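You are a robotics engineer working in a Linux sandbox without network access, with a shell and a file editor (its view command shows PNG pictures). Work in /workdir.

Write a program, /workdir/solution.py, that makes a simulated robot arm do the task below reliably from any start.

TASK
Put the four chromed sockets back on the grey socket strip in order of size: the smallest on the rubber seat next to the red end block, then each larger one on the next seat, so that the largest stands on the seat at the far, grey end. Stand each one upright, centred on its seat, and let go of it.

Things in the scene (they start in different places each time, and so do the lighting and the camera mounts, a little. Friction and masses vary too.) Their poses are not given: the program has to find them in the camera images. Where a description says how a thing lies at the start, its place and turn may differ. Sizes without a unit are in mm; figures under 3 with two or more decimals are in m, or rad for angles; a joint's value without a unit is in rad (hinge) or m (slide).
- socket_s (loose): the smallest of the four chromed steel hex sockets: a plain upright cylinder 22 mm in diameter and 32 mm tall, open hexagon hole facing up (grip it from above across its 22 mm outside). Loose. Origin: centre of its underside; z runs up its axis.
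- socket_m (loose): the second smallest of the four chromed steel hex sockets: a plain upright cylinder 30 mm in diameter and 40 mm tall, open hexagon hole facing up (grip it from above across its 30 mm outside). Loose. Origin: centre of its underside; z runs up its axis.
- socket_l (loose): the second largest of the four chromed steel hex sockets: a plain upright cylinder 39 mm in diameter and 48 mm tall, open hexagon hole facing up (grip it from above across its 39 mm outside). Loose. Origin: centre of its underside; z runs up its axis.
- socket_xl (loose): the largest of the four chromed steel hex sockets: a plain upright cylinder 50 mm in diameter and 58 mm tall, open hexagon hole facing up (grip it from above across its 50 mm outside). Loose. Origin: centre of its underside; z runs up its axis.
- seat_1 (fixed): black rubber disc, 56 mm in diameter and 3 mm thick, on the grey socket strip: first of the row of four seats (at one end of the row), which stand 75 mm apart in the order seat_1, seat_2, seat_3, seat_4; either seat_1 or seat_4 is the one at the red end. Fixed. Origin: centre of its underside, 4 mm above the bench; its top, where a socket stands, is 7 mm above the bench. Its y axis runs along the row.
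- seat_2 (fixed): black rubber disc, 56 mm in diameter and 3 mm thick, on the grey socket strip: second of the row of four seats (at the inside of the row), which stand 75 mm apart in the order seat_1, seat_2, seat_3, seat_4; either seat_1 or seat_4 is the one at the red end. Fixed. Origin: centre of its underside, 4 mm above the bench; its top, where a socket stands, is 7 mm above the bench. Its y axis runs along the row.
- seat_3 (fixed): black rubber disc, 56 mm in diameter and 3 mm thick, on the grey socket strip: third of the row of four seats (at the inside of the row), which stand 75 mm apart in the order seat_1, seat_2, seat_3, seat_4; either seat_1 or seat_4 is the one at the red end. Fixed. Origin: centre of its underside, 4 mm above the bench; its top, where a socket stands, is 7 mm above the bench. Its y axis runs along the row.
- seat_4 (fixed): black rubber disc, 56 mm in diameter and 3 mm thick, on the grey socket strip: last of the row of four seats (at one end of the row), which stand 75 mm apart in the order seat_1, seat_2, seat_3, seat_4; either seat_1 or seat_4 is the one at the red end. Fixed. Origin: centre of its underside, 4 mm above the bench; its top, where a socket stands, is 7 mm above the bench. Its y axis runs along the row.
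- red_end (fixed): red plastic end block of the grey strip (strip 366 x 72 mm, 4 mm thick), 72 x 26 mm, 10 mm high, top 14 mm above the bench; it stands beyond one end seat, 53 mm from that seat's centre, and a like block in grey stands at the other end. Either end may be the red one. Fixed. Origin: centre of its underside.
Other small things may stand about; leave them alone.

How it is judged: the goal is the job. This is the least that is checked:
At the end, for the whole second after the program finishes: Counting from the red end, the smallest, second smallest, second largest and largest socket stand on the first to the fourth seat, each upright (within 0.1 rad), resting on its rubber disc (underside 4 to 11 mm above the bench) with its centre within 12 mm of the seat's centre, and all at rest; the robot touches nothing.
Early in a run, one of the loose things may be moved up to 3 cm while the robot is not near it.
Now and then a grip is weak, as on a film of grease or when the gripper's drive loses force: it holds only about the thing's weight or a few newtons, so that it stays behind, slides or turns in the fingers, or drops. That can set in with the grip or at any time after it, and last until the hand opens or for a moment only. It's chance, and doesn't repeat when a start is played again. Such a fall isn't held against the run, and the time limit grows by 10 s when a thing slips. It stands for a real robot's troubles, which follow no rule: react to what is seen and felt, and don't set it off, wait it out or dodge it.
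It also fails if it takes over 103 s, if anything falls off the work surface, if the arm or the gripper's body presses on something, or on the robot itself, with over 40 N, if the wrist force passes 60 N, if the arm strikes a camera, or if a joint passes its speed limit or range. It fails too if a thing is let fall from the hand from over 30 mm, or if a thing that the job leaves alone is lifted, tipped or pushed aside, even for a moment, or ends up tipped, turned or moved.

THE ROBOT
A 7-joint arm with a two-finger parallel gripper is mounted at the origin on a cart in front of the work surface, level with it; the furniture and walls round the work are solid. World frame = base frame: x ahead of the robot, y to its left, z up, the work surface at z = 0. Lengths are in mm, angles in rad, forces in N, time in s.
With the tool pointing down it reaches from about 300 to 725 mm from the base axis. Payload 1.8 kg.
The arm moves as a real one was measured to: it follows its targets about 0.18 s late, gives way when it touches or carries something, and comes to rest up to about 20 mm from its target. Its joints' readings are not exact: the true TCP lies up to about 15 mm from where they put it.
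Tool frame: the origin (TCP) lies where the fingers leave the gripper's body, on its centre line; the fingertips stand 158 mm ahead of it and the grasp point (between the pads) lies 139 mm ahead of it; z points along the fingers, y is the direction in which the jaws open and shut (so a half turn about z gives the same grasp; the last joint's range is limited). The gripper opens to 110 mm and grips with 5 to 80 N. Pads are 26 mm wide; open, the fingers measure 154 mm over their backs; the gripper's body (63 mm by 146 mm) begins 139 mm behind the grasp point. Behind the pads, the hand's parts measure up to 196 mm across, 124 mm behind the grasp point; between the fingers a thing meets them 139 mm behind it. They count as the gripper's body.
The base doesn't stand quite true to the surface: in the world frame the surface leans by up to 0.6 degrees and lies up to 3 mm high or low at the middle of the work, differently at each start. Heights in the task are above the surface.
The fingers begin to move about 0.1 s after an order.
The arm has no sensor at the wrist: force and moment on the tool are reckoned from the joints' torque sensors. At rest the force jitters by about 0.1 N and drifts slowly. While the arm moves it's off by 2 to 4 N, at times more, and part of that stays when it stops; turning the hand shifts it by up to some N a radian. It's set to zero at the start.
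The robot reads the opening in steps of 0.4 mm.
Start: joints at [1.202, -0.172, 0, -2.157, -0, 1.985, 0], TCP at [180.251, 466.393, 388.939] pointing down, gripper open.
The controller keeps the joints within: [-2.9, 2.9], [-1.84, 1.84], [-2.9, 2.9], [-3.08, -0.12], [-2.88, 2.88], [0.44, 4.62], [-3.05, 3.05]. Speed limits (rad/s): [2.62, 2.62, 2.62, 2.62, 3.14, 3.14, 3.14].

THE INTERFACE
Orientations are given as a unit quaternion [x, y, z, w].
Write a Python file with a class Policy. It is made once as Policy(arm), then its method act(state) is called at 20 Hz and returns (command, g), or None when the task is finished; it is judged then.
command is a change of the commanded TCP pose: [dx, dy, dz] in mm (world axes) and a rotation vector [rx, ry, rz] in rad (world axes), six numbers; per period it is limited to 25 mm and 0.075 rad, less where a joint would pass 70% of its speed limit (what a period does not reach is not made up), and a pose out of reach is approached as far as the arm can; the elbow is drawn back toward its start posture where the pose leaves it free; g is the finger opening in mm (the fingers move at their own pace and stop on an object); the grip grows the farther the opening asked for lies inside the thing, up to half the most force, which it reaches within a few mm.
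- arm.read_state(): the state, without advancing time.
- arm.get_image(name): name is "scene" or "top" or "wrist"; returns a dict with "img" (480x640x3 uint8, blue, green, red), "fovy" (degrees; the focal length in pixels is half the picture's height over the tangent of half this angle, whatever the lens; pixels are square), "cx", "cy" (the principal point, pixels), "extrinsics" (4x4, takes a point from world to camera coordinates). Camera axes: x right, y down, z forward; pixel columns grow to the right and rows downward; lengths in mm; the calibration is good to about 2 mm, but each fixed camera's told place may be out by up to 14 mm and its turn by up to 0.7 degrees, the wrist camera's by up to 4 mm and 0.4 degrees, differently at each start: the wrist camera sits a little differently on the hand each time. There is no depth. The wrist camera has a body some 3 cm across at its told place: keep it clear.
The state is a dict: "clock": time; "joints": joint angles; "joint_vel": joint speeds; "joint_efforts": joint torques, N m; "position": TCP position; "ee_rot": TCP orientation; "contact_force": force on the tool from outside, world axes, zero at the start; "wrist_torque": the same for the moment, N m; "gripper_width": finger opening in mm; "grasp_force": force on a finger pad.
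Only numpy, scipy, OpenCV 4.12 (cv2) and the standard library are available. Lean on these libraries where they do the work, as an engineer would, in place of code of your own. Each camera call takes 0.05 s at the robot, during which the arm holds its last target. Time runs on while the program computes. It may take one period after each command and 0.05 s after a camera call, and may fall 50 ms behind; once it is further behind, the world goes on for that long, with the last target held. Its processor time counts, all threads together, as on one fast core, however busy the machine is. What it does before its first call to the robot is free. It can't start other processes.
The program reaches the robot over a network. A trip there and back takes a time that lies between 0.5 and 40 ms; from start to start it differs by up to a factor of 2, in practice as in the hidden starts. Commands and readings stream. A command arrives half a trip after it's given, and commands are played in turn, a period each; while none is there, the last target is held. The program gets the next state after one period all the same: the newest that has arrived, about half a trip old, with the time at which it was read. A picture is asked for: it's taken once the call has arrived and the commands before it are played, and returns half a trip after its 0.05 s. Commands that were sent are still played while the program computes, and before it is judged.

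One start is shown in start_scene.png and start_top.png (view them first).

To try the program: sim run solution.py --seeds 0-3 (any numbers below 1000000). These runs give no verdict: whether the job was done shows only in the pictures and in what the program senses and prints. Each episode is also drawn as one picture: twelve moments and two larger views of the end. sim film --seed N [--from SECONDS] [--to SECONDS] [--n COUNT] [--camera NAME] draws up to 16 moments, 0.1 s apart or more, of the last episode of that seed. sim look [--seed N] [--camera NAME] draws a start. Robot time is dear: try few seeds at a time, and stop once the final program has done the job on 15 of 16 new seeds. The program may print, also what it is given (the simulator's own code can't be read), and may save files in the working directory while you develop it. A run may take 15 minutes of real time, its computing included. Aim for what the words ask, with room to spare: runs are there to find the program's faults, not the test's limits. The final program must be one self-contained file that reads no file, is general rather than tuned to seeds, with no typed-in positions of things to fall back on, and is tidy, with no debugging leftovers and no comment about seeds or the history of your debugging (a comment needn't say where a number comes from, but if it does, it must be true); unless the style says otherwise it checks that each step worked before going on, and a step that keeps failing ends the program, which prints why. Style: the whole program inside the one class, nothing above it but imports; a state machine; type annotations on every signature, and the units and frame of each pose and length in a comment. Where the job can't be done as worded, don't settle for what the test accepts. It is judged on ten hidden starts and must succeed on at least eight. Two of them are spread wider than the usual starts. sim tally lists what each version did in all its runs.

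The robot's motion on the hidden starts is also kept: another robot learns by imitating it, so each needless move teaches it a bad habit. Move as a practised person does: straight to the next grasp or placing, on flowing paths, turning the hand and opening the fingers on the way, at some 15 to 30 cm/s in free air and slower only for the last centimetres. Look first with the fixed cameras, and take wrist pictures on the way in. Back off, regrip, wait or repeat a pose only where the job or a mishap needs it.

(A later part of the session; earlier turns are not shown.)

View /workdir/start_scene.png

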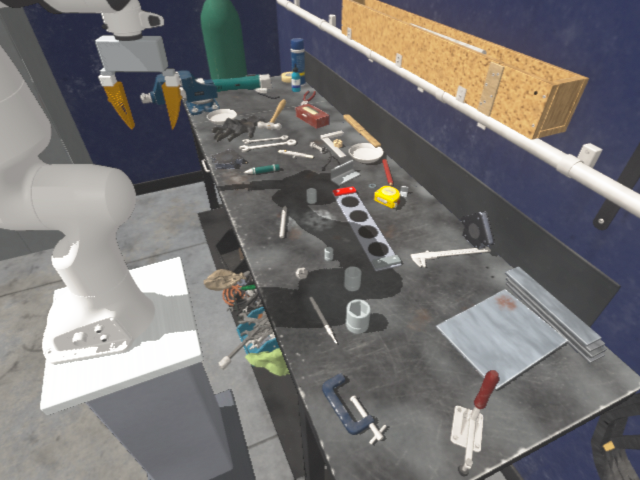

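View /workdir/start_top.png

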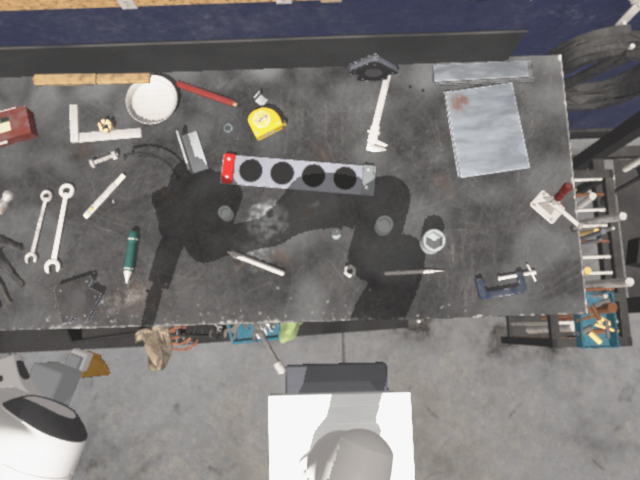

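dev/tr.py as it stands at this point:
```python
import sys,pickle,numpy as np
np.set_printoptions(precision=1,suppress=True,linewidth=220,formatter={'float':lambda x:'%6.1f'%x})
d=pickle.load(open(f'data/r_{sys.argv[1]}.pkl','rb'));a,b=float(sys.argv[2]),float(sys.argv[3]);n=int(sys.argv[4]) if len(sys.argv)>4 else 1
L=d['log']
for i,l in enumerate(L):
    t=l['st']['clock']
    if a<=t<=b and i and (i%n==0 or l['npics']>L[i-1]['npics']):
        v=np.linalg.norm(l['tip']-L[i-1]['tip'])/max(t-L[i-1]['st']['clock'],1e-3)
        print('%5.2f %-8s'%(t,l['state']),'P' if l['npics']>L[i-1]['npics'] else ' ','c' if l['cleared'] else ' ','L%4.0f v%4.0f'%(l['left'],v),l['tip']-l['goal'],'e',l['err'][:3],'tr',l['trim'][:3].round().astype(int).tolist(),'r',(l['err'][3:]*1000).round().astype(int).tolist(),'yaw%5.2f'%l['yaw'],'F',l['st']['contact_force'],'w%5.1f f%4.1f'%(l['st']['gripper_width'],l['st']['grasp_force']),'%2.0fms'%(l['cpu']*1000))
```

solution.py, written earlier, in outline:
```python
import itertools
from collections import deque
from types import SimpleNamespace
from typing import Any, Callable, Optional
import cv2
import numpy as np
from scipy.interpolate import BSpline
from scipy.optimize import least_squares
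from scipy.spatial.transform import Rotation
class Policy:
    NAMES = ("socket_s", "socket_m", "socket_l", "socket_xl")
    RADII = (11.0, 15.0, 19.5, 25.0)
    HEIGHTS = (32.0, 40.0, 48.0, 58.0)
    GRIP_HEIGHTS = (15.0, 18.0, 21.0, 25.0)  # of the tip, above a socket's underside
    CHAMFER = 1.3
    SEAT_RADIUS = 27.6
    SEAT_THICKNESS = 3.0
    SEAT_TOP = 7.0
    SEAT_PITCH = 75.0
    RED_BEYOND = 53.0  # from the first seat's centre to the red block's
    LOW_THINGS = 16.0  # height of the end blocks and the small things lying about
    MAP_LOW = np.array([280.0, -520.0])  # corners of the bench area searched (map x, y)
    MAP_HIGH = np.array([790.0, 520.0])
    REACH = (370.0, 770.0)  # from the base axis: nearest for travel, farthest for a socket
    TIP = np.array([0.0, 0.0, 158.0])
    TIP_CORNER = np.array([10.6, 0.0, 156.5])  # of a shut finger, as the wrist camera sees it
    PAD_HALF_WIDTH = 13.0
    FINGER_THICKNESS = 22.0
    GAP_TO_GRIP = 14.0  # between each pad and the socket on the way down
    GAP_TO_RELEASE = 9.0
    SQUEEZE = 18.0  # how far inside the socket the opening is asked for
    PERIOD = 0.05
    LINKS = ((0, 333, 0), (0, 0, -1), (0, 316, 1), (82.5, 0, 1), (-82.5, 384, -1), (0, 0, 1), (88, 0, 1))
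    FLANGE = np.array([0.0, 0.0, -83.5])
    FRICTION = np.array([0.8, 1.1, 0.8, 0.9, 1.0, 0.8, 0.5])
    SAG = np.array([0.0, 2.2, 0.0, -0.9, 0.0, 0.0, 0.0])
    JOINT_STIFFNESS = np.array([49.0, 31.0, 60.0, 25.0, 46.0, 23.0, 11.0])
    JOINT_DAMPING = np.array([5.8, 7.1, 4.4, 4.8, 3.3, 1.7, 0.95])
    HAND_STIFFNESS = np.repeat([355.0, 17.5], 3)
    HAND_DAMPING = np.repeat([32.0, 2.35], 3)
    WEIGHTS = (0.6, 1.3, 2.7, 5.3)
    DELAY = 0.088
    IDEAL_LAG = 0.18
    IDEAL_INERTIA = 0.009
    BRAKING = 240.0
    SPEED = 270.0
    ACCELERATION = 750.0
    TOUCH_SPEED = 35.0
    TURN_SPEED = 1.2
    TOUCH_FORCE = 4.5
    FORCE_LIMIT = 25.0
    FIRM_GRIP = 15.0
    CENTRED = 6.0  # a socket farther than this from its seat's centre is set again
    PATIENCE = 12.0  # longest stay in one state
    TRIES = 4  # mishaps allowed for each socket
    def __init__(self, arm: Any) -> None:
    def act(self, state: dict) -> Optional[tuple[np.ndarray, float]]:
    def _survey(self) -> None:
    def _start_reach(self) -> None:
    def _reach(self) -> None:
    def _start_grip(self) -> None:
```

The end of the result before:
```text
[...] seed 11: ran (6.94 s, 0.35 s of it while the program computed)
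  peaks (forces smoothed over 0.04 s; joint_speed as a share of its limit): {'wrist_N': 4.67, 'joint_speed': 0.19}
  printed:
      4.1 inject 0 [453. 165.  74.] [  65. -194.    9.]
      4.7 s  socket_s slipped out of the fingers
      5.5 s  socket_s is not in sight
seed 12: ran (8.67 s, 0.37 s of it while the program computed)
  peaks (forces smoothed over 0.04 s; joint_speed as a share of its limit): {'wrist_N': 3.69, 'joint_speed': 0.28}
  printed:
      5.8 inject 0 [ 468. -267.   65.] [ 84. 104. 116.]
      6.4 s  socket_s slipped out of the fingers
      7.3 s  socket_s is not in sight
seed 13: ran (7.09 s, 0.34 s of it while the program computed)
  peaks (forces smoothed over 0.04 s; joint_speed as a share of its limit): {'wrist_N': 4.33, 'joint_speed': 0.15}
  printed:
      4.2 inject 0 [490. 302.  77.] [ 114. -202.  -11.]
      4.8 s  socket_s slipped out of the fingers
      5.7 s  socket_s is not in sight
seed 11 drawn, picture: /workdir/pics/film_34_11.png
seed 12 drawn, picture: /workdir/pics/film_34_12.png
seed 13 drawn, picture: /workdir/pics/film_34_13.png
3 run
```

```bash
cd /workdir && export OMP_NUM_THREADS=1; python - <<'E'
import pickle,numpy as np,cv2
ims=[pickle.load(open(f'data/r_{s}.pkl','rb'))['pics'][-1]['shot']['img'] for s in (11,12,13)]
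cv2.imwrite('dev/a.png',np.hstack(ims))
E
python dev/tr.py 11 3.4 5.5; sim film --seed 11 --from 4.0 --to 5.5 --n 16 --camera wrist
```

View /workdir/dev/a.png

```text
 3.43 _carry       L 377 v   5 [-161.2  283.3   -6.8] e [  -0.0   -0.8    0.2] tr [0, 0, -1] r [3, -2, -11] yaw 0.88 F [  -1.0   -0.1    0.5] w 17.8 f40.0  0ms
 3.48 _carry       L 368 v   8 [-161.0  283.0   -6.7] e [  -0.3   -0.5    0.7] tr [0, 0, -1] r [2, -2, -8] yaw 0.86 F [  -0.3   -0.2   -0.7] w 17.8 f40.0  1ms
 3.53 _carry       L 356 v  16 [-160.5  283.0   -6.1] e [  -0.7   -0.5    1.7] tr [0, 0, -1] r [1, -1, -5] yaw 0.84 F [  -1.1   -1.2   -0.2] w 17.8 f40.0  2ms
 3.58 _carry       L 343 v  33 [-160.0  283.1   -4.5] e [  -1.2   -0.7    2.9] tr [0, 0, -1] r [-1, 0, -2] yaw 0.82 F [   0.0   -1.4   -0.9] w 17.8 f40.0  1ms
 3.63 _carry       L 330 v  57 [-160.2  282.9   -1.7] e [  -0.9   -0.8    4.3] tr [0, 0, 0] r [-1, -1, 1] yaw 0.80 F [  -0.7   -0.8   -2.2] w 17.8 f40.0  2ms
 3.68 _carry   P   L 316 v  94 [-156.4  280.1    1.6] e [   0.2   -0.8    5.4] tr [0, 0, 0] r [1, -3, 3] yaw 0.78 F [  -1.4    0.3   -1.9] w 17.8 f40.0 35ms
 3.82 _carry       L 303 v 165 [-151.9  273.8   22.2] e [   0.7   -3.2    3.0] tr [0, 0, 0] r [-1, -6, -1] yaw 0.76 F [  -0.4   -0.0   -0.0] w 17.8 f40.0  2ms
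 3.87 _carry       L 289 v 200 [-147.7  269.8   30.3] e [  -1.1   -3.6    0.2] tr [0, 0, -1] r [-6, -1, -3] yaw 0.74 F [  -1.2    0.3    1.3] w 17.8 f40.0  1ms
 3.92 _carry       L 276 v 181 [-143.7  265.3   37.1] e [  -2.6   -3.6   -2.5] tr [0, 0, -1] r [-10, 3, -4] yaw 0.73 F [  -0.8    1.7    1.3] w 17.8 f40.0  1ms
 3.97 _carry       L 262 v 169 [-140.3  259.4   42.1] e [  -3.0   -3.4   -4.3] tr [0, 0, -1] r [-12, 7, -4] yaw 0.73 F [  -0.5    1.7    3.5] w 17.8 f40.0  1ms
 4.02 _carry       L 249 v 177 [-137.4  251.6   45.2] e [  -2.2   -2.8   -4.9] tr [0, 0, -1] r [-11, 8, -3] yaw 0.72 F [  -2.2    0.9    1.2] w 17.8 f40.0  1ms
 4.07 _carry       L 235 v 194 [-134.4  242.5   46.5] e [  -0.9   -2.0   -4.4] tr [0, 0, -1] r [-9, 7, -1] yaw 0.72 F [  -1.9   -0.1    1.1] w 17.8 f40.0  2ms
 4.12 _carry       L 222 v 211 [-130.8  232.6   46.7] e [   0.4   -1.5   -3.4] tr [0, 0, -1] r [-7, 6, 3] yaw 0.72 F [  -2.4    1.1    2.0] w 17.8 f40.0  1ms
 4.17 _carry       L 208 v 218 [-126.5  222.6   46.6] e [   1.5   -1.6   -2.4] tr [0, 0, -1] r [-5, 6, 3] yaw 0.72 F [  -0.2    0.2    0.9] w 17.8 f40.0  1ms
 4.22 _carry   P   L 195 v 236 [-122.4  216.0   46.7] e [   2.0   -1.7   -1.6] tr [0, -1, -1] r [-3, 6, 0] yaw 0.72 F [  -1.6    1.1    1.5] w 19.7 f 5.8 32ms
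 4.34 _carry   P   L 181 v 257 [-103.6  196.1   44.5] e [   1.5   -1.3   -1.2] tr [0, -1, -1] r [1, 5, -4] yaw 0.72 F [  -0.5    0.1    0.6] w 22.3 f 0.0 37ms
 4.47 _carry       L 168 v 209 [ -89.1  172.3   44.9] e [  -0.3   -0.3   -1.3] tr [0, -1, -1] r [3, 4, 0] yaw 0.72 F [  -0.5   -0.3    1.6] w 22.3 f 0.0  2ms
 4.53 _carry       L 154 v 151 [ -85.2  165.8   44.7] e [  -0.6   -0.4   -1.2] tr [0, -1, -1] r [4, 4, 2] yaw 0.72 F [   0.3    0.7    0.5] w 22.3 f 0.0  1ms
 4.58 _carry   P   L 141 v 125 [ -81.1  159.3   44.8] e [  -0.4   -1.3   -0.8] tr [0, -1, -1] r [4, 4, 3] yaw 0.72 F [  -0.8    0.2    0.2] w 19.3 f 0.0 35ms
 4.70 _search    c L  64 v 163 [   0.0    0.0  -65.9] e [   0.0    0.0    0.0] tr [0, 0, -1] r [2, 2, -3] yaw 0.72 F [   1.5    0.9    0.6] w  5.3 f 0.0  1ms
 4.75 _search    c L  60 v 211 [   4.2   -9.7  -65.5] e [  -4.2    9.7   -0.3] tr [0, 0, -1] r [1, 2, -2] yaw 0.72 F [  -0.3    0.3   -0.2] w  4.5 f 0.0  1ms
 4.80 _search    c L  55 v 201 [   7.9  -19.0  -65.2] e [  -7.9   19.0   -0.7] tr [-1, 0, -1] r [2, 2, -1] yaw 0.72 F [  -0.6    1.3    0.8] w  4.2 f 0.0  1ms
 4.85 _search    c L  47 v 168 [  11.2  -26.8  -65.0] e [ -11.2   26.8   -0.7] tr [-1, 0, -1] r [3, 4, 4] yaw 0.72 F [   1.8   -4.2    2.0] w  7.2 f 0.0  2ms
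 4.90 _search    c L  39 v  46 [  11.7  -29.0  -65.0] e [ -11.7   29.0    0.1] tr [-1, 0, -1] r [4, 4, 9] yaw 0.72 F [   0.1   -4.6    1.0] w 21.2 f 0.0  2ms
 4.95 _search    c L  31 v  91 [  10.2  -24.7  -65.0] e [ -10.2   24.7    1.7] tr [-1, 1, -1] r [2, 2, 8] yaw 0.72 F [   0.8   -3.7   -1.0] w 33.3 f 0.0  1ms
 5.00 _search    c L  24 v 176 [   7.3  -16.4  -63.9] e [  -7.3   16.4    3.5] tr [-1, 1, -1] r [1, -1, 2] yaw 0.72 F [  -1.1   -2.3   -0.6] w 37.8 f 0.0  1ms
 5.05 _search    c L  18 v 205 [   4.1   -7.1  -61.3] e [  -4.1    7.1    5.0] tr [-1, 0, -1] r [0, -6, -5] yaw 0.72 F [  -0.3   -0.4   -0.6] w 39.3 f 0.0  2ms
 5.10 _search    c L  13 v 195 [   1.4    1.2  -56.8] e [  -1.4   -1.2    5.8] tr [-1, 0, 0] r [-1, -9, -9] yaw 0.72 F [  -1.9    0.6   -0.5] w 39.7 f 0.0  1ms
 5.15 _search    c L   8 v 171 [  -0.4    6.9  -50.7] e [   0.4   -6.9    5.8] tr [-1, 0, 0] r [-1, -8, -9] yaw 0.72 F [  -1.1    2.4   -0.3] w 40.1 f 0.0  1ms
 5.20 _search    c L   4 v 154 [  -1.1    9.5  -43.5] e [   1.1   -9.5    4.9] tr [-1, 0, 0] r [-1, -6, -7] yaw 0.72 F [  -1.3    1.0    0.1] w 40.1 f 0.0  1ms
 5.25 _search    c L   2 v 159 [  -1.0    9.4  -35.6] e [   1.0   -9.4    3.3] tr [-1, -1, 0] r [-2, -3, -6] yaw 0.72 F [  -1.0    1.3    1.4] w 40.1 f 0.0  1ms
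 5.30 _search    c L   1 v 164 [  -0.6    7.7  -27.5] e [   0.6   -7.7    1.3] tr [-1, -1, 0] r [-4, 0, -4] yaw 0.72 F [  -2.1    1.2    0.7] w 40.1 f 0.0  1ms
 5.35 _search    c L  -0 v 160 [   0.0    4.9  -20.0] e [  -0.0   -4.9   -0.5] tr [-1, -1, -1] r [-5, 1, -1] yaw 0.72 F [  -2.5   -0.6    1.4] w 40.1 f 0.0  3ms
 5.40 _search    c L  -0 v 143 [   0.5    1.8  -13.6] e [  -0.5   -1.8   -1.9] tr [-1, 0, -1] r [-5, 3, 3] yaw 0.72 F [  -0.6    0.2    1.9] w 40.1 f 0.0  1ms
 5.45 _search    c L  -0 v 113 [   0.7   -0.8   -8.6] e [  -0.7    0.8   -2.7] tr [-1, 0, -1] r [-5, 4, 6] yaw 0.72 F [  -1.3   -2.2    2.1] w 40.1 f 0.0  1ms
 5.50 _search    c L  -0 v  75 [   0.7   -2.0   -5.0] e [  -0.7    2.0   -2.8] tr [-1, 0, -1] r [-5, 5, 7] yaw 0.72 F [  -0.9   -2.0    1.2] w 40.1 f 0.0  2ms
picture: /workdir/pics/part_0_11.png
```

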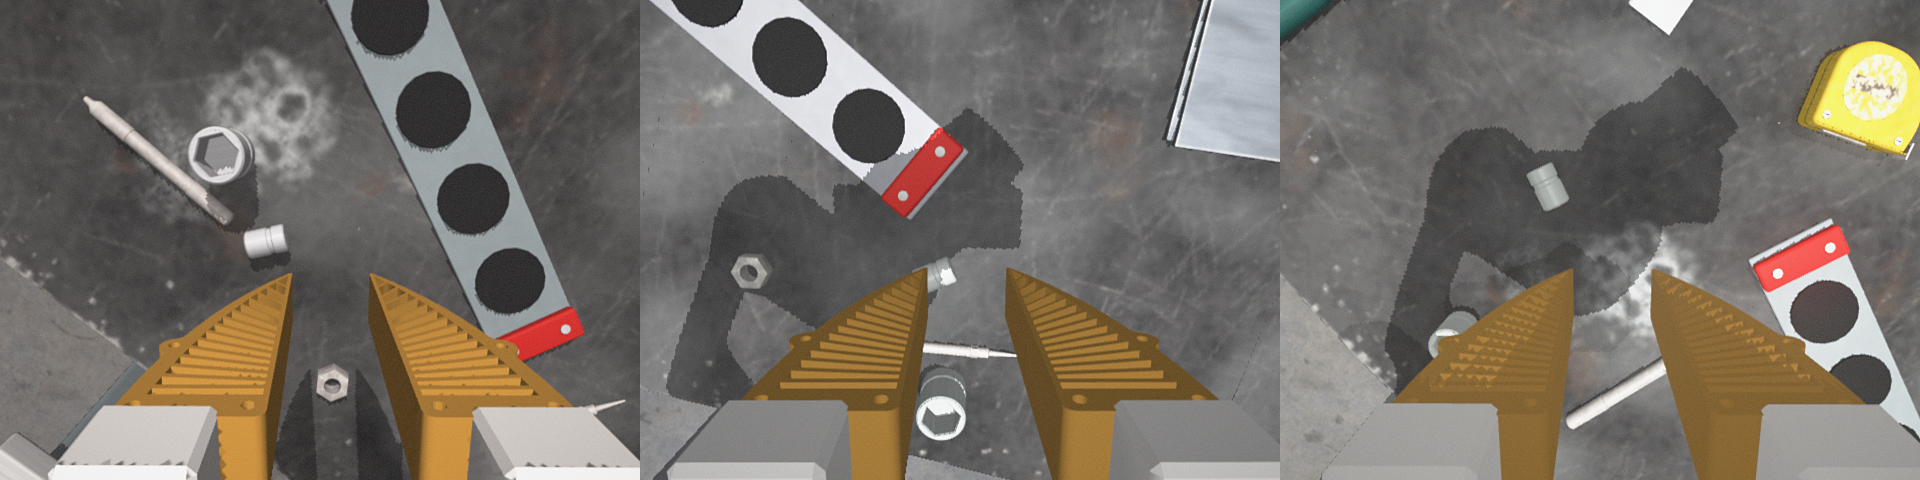

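```bash
cd /workdir && export OMP_NUM_THREADS=1; sim film --seed 13 --from 4.2 --to 5.7 --n 16 --camera wrist; python - <<'E'
import pickle,numpy as np,cv2,sys
sys.path.insert(0,'.')
from solution import Policy
np.set_printoptions(precision=1,suppress=True)
ims=[pickle.load(open(f'data/r_{s}.pkl','rb'))['pics'][-1]['shot']['img'] for s in (11,12,13)]
cv2.imwrite('dev/a.png',np.hstack([cv2.resize(cv2.getRectSubPix(im,(70,70),c),(490,490),interpolation=cv2.INTER_CUBIC) for im,c in zip(ims,((265,241),(296,275),(268,187)))]))
truth=pickle.load(open('data/truth.pkl','rb'));s0=pickle.load(open('data/s_0.pkl','rb'))
class A:
    def __init__(s,d): s.d=d
    def read_state(s): return s.d.get('state',s0['state'])
    def get_image(s,n): return s.d.get(n,s0[n])
o=[]
for i in truth:
    p=Policy(A(pickle.load(open(f'data/s_{i}.pkl','rb'))));S=p._find_strip(p._view('top'));u=S[3]-S[0]
    for q in S: o.append([np.hypot(*q[:2]),np.degrees(np.arcsin(abs(u[:2]@q[:2])/225/np.hypot(*q[:2])))])
o=np.array(o);print(np.percentile(o,[0,5,25,50,75,95,100],axis=0));print(o[np.argsort(-o[:,0]-4*o[:,1])[:8]])
print(np.percentile([min(np.linalg.norm(t[a]-t[b]) for a in range(4) for b in range(a)) for t in truth.values()],[0,10,50]))
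E
```

View /workdir/dev/a.png

```text
picture: /workdir/pics/part_1_13.png
[[499.    0.1]
 [534.5   0.9]
 [578.7   5.6]
 [612.2  11.6]
 [643.8  19.2]
 [682.5  31.3]
 [712.4  41.6]]
[[695.7  41.6]
 [703.5  37.8]
 [677.   38.5]
 [684.9  33.2]
 [712.4  23.4]
 [703.5  24.7]
 [672.2  31.5]
 [693.9  26. ]]
[ 70.3  82.5 131.8]
```

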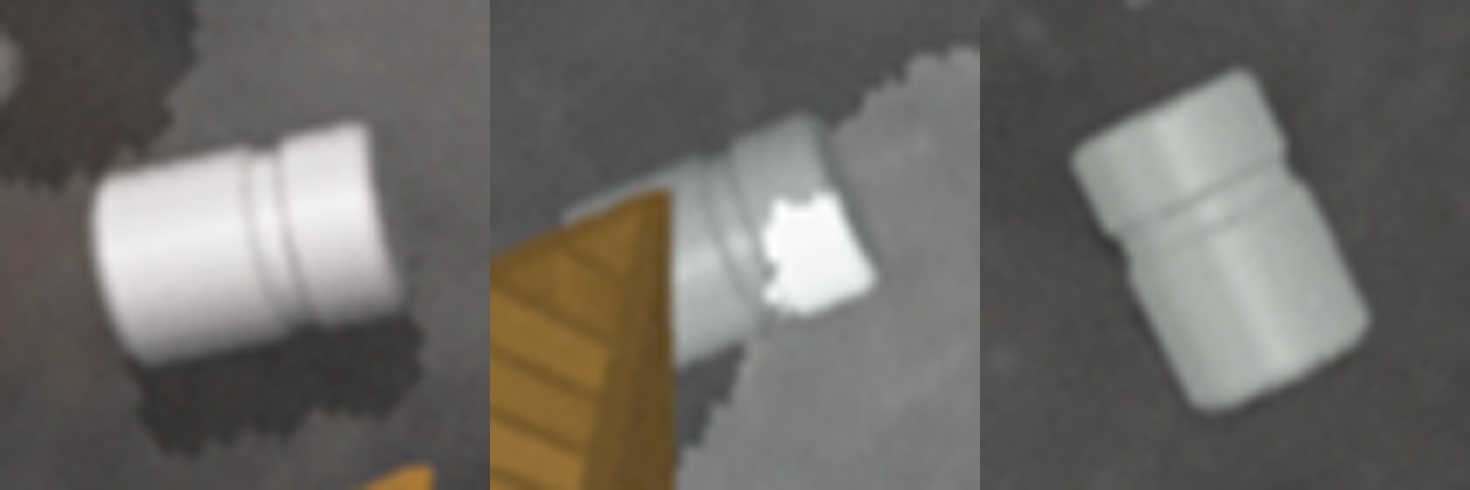

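View /workdir/pics/part_1_13.png

```bash
cd /workdir && cat dev/fake.py; cat dev/dyn.py | head -60
```

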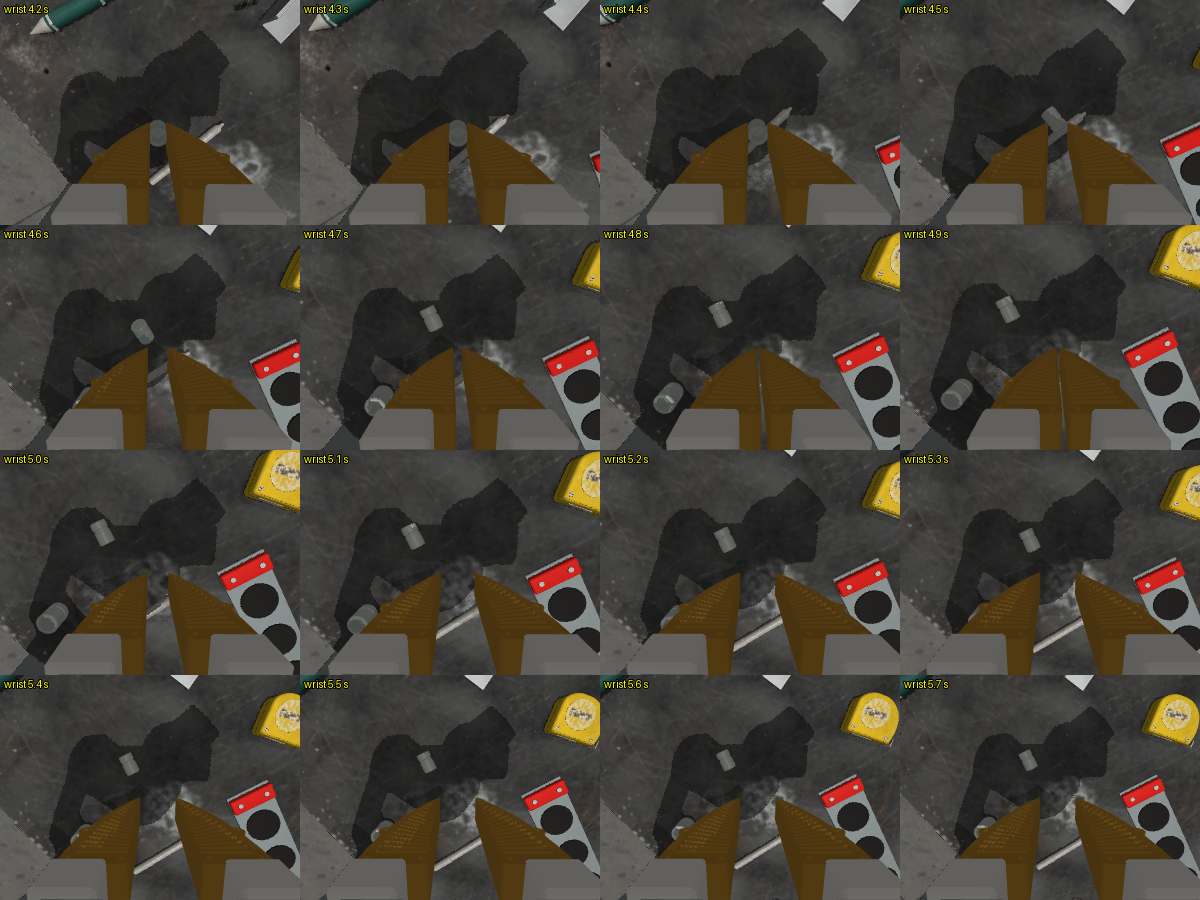

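```text
# offline stand-in for the arm (identified joint model, no pictures) for tuning the motion
import sys;sys.path[:0]=['dev','.']
from dyn import *
from solution import Policy
import io,contextlib
TOOL=np.eye(4);TOOL[2,3]=190.5
Q0=np.array([1.202,-0.172,0,-2.157,0,1.985,0])
truth=pickle.load(open('data/truth.pkl','rb'));keys=list(truth)
class Arm:
    def __init__(s,rng):
        p=np.load('data/dyn_0.041.npy');E=np.exp(p[:27]);u=lambda w,n=7:rng.uniform(1-w,1+w,n)
        s.K,s.D,s.F,s.X=E[:7]*u(.1),E[7:14]*u(.1),E[14:21]*u(.2)*u(.15,1),E[21:]*u(.1,6);s.d=int(rng.integers(7,12));s.B=p[28:]*u(.4,1)+rng.normal(0,.15,7)*[1,1,1,1,.3,.3,.2];s.wf=u(.3,1)[0]
        s.qc=Q0.copy();s.q=Q0+[0,.01,0,0,0,0,0];s.v=np.zeros(7);s.t=0;s.H=[Q0.copy()]*20;s.g=[110]*3;s.w=110;s.stop=0;s.load=0
    def run(s,n,q1=None):
        q0=s.qc;n//=2;J=jm(s.q);JT=J[:3].T@J[:3];JR=J[3:].T@J[3:];X=s.X;dt=.01
        M=mass(s.q)+np.diag([X[4]]*4+[X[5]]*3)+JT*s.load/9.8;K=np.diag(s.K)+X[0]*JT+X[1]*JR;D=np.diag(s.D)+X[2]*JT+X[3]*JR
        for i in range(n):
            s.H.append(q0 if q1 is None else q0+(q1-q0)*(i+1)/n);u=s.H[-2-s.d];s.H.pop(0)
            s.v=np.linalg.solve(M+dt*D+dt*np.diag(s.F/np.sqrt(s.v**2+.006**2)),M@s.v+dt*(K@(u-s.q)+s.B-J[2]*s.load*s.wf));s.q=s.q+s.v*dt;s.t+=dt
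        if q1 is not None:s.qc=q1
    def step(s,c,g):
        s.run(10,ik(s.qc,c,.042));s.g=s.g[1:]+[g];s.w=max(s.w+np.clip(s.g[0]-s.w,-9,9),s.stop)
    def read_state(s):
        T,_=fk(s.q,TOOL)
        return dict(clock=s.t,joints=s.q.copy(),joint_vel=s.v.copy(),position=T[:3,3],ee_rot=R.from_matrix(T[:3,:3]).as_quat(),contact_force=np.zeros(3),gripper_width=s.w,grasp_force=40.*(s.w<=s.stop))
class P(Policy):
    def _survey(s):
        s.arm.run(80);s.sockets=np.c_[s.truth,np.zeros(4)];s.seats=np.c_[np.full(4,640.),np.arange(4)*75.-112,np.full(4,7.)];s._start_reach()
    def _wrist_view(s): s.arm.run(16)
    def _sight_socket(s,k): s._wrist_view();return True
    def _sight_held(s,v,k): pass
    def _sight_seats(s,v,k): s.strip_sighted=True
    def _inspect(s): s._wrist_view();s.unchecked=None;return True
def episode(seed,par={},verbose=False):
    a=Arm(np.random.default_rng(seed));p=P(a);p.truth=np.array(truth[keys[seed]]);G=[];PL=[];low=0;last=None;jerk=[];c0=np.zeros(6);gate=None
    for k,v in par.items():setattr(p,k,v)
    while a.t<60:
        st=a.read_state();nm=p.state.__name__;tip=st['position']+R.from_quat(st['ee_rot']).apply([0,0,158])
        a.stop=2*p.RADII[p.job]-4 if nm in('_grip','_carry') else 0;a.load=(nm=='_carry')*p.WEIGHTS[p.job]
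        if nm in('_reach','_grip'):
            e=tip-p.move.goal
            if np.linalg.norm(e[:2])<30:
                low=min(low,e[2])
                if gate is None and e[2]<p.move.gate_left-6: gate=np.linalg.norm(e[:2])
        if nm=='_carry' and last=='_grip': G.append(np.r_[np.linalg.norm(e[:2]),e[2],low,gate]);low=0;gate=None
        if nm=='_carry' and p.move.cleared and tip[2]<p.move.goal[2]:
            st['contact_force']=np.array([0,0,10.]);PL.append([np.linalg.norm((tip-p.move.goal)[:2]),np.linalg.norm(p._jacobian(tip)[:3]@a.v)])
        last=nm
        with contextlib.redirect_stdout(io.StringIO()): o=p.act(st)
        if verbose and p.move: print('%.2f'%a.t,nm,round(p.move.left),p.move.cleared,(tip-p.move.goal).round(1),p.error[:3].round(1),p.trim[:3].round(1),p.lead[:3].round(1))
        if o is None:break
        jerk.append(np.linalg.norm((o[0]-c0)[:3]));c0=o[0];a.step(*o)
    return a.t,np.array(G),np.array(PL),np.mean(jerk)
def ev(par,n=8):
    r=[episode(s,par) for s in range(n)];G=np.vstack([x[1] for x in r]);PL=np.vstack([x[2] for x in r])
    return '%s T %.1f grip xy %.1f/%.1f z %.1f+-%.1f low %.1f gate %.1f/%.1f place %.1f/%.1f v %.0f jerk %.2f'%(par,np.mean([x[0] for x in r]),G[:,0].mean(),G[:,0].max(),G[:,1].mean(),G[:,1].std(),G[:,2].min(),G[:,3].mean(),G[:,3].max(),PL[:,0].mean(),PL[:,0].max(),PL[:,1].mean(),np.mean([x[3] for x in r]))
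if __name__=='__main__':
    from multiprocessing import Pool
    for l in Pool(4).imap(ev,eval(sys.argv[1])):print(l)
import sys;sys.path.insert(0,'dev')
from kin import *
TOOL=np.eye(4);TOOL[2,3]=190.5
FL=np.eye(4);FL[2,3]=107
Q0=np.array([1.202,-0.172,0,-2.157,0,1.985,0])
MASS=[2.9,2.9,2.1,2.2,2.3,1.8,0.63+1.0]
COM=np.array([[0,-.018,-.039],[.003,-.074,.009],[.041,-.005,-.029],[-.046,.063,-.009],[-.002,.029,-.097],[.06,-.041,-.01],[.005,.004,.13]])
INR=[.015,.02,.012,.018,.025,.005,.005]
def mass(q):
    T=np.eye(4);o=[];z=[];M=np.zeros((7,7))
    for i,(a,d,al,t) in enumerate(zip(A,D,AL,q)):
        c,s,ca,sa=np.cos(t),np.sin(t),np.cos(al),np.sin(al)
        T=T@np.array([[c,-s,0,a/1e3],[s*ca,c*ca,-sa,-d*sa/1e3],[s*sa,c*sa,ca,d*ca/1e3],[0,0,0,1]]);o.append(T[:3,3]);z.append(T[:3,2])
        p=T[:3,3]+T[:3,:3]@COM[i];Z=np.array(z);Jv=np.cross(Z,p-np.array(o));M[:i+1,:i+1]+=MASS[i]*Jv@Jv.T+INR[i]*Z@Z.T
    return M
def ik(x,c,k=.04):
    T,_=fk(x,TOOL);p=T[:3,3]+c[:3];r=R.from_rotvec(c[3:])*R.from_matrix(T[:3,:3])
    for it in range(3):
        T,J=fk(x,TOOL);P=np.linalg.pinv(J);x=x+P@np.r_[p-T[:3,3],(r*R.from_matrix(T[:3,:3]).inv()).as_rotvec()]+(it==0)*k*(np.eye(7)-P@J)@((Q0-x)*[0,0,1,0,0,0,0])
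    return x
def jm(q):
    J=fk(q,FL)[1];J[:3]/=1e3;return J
```

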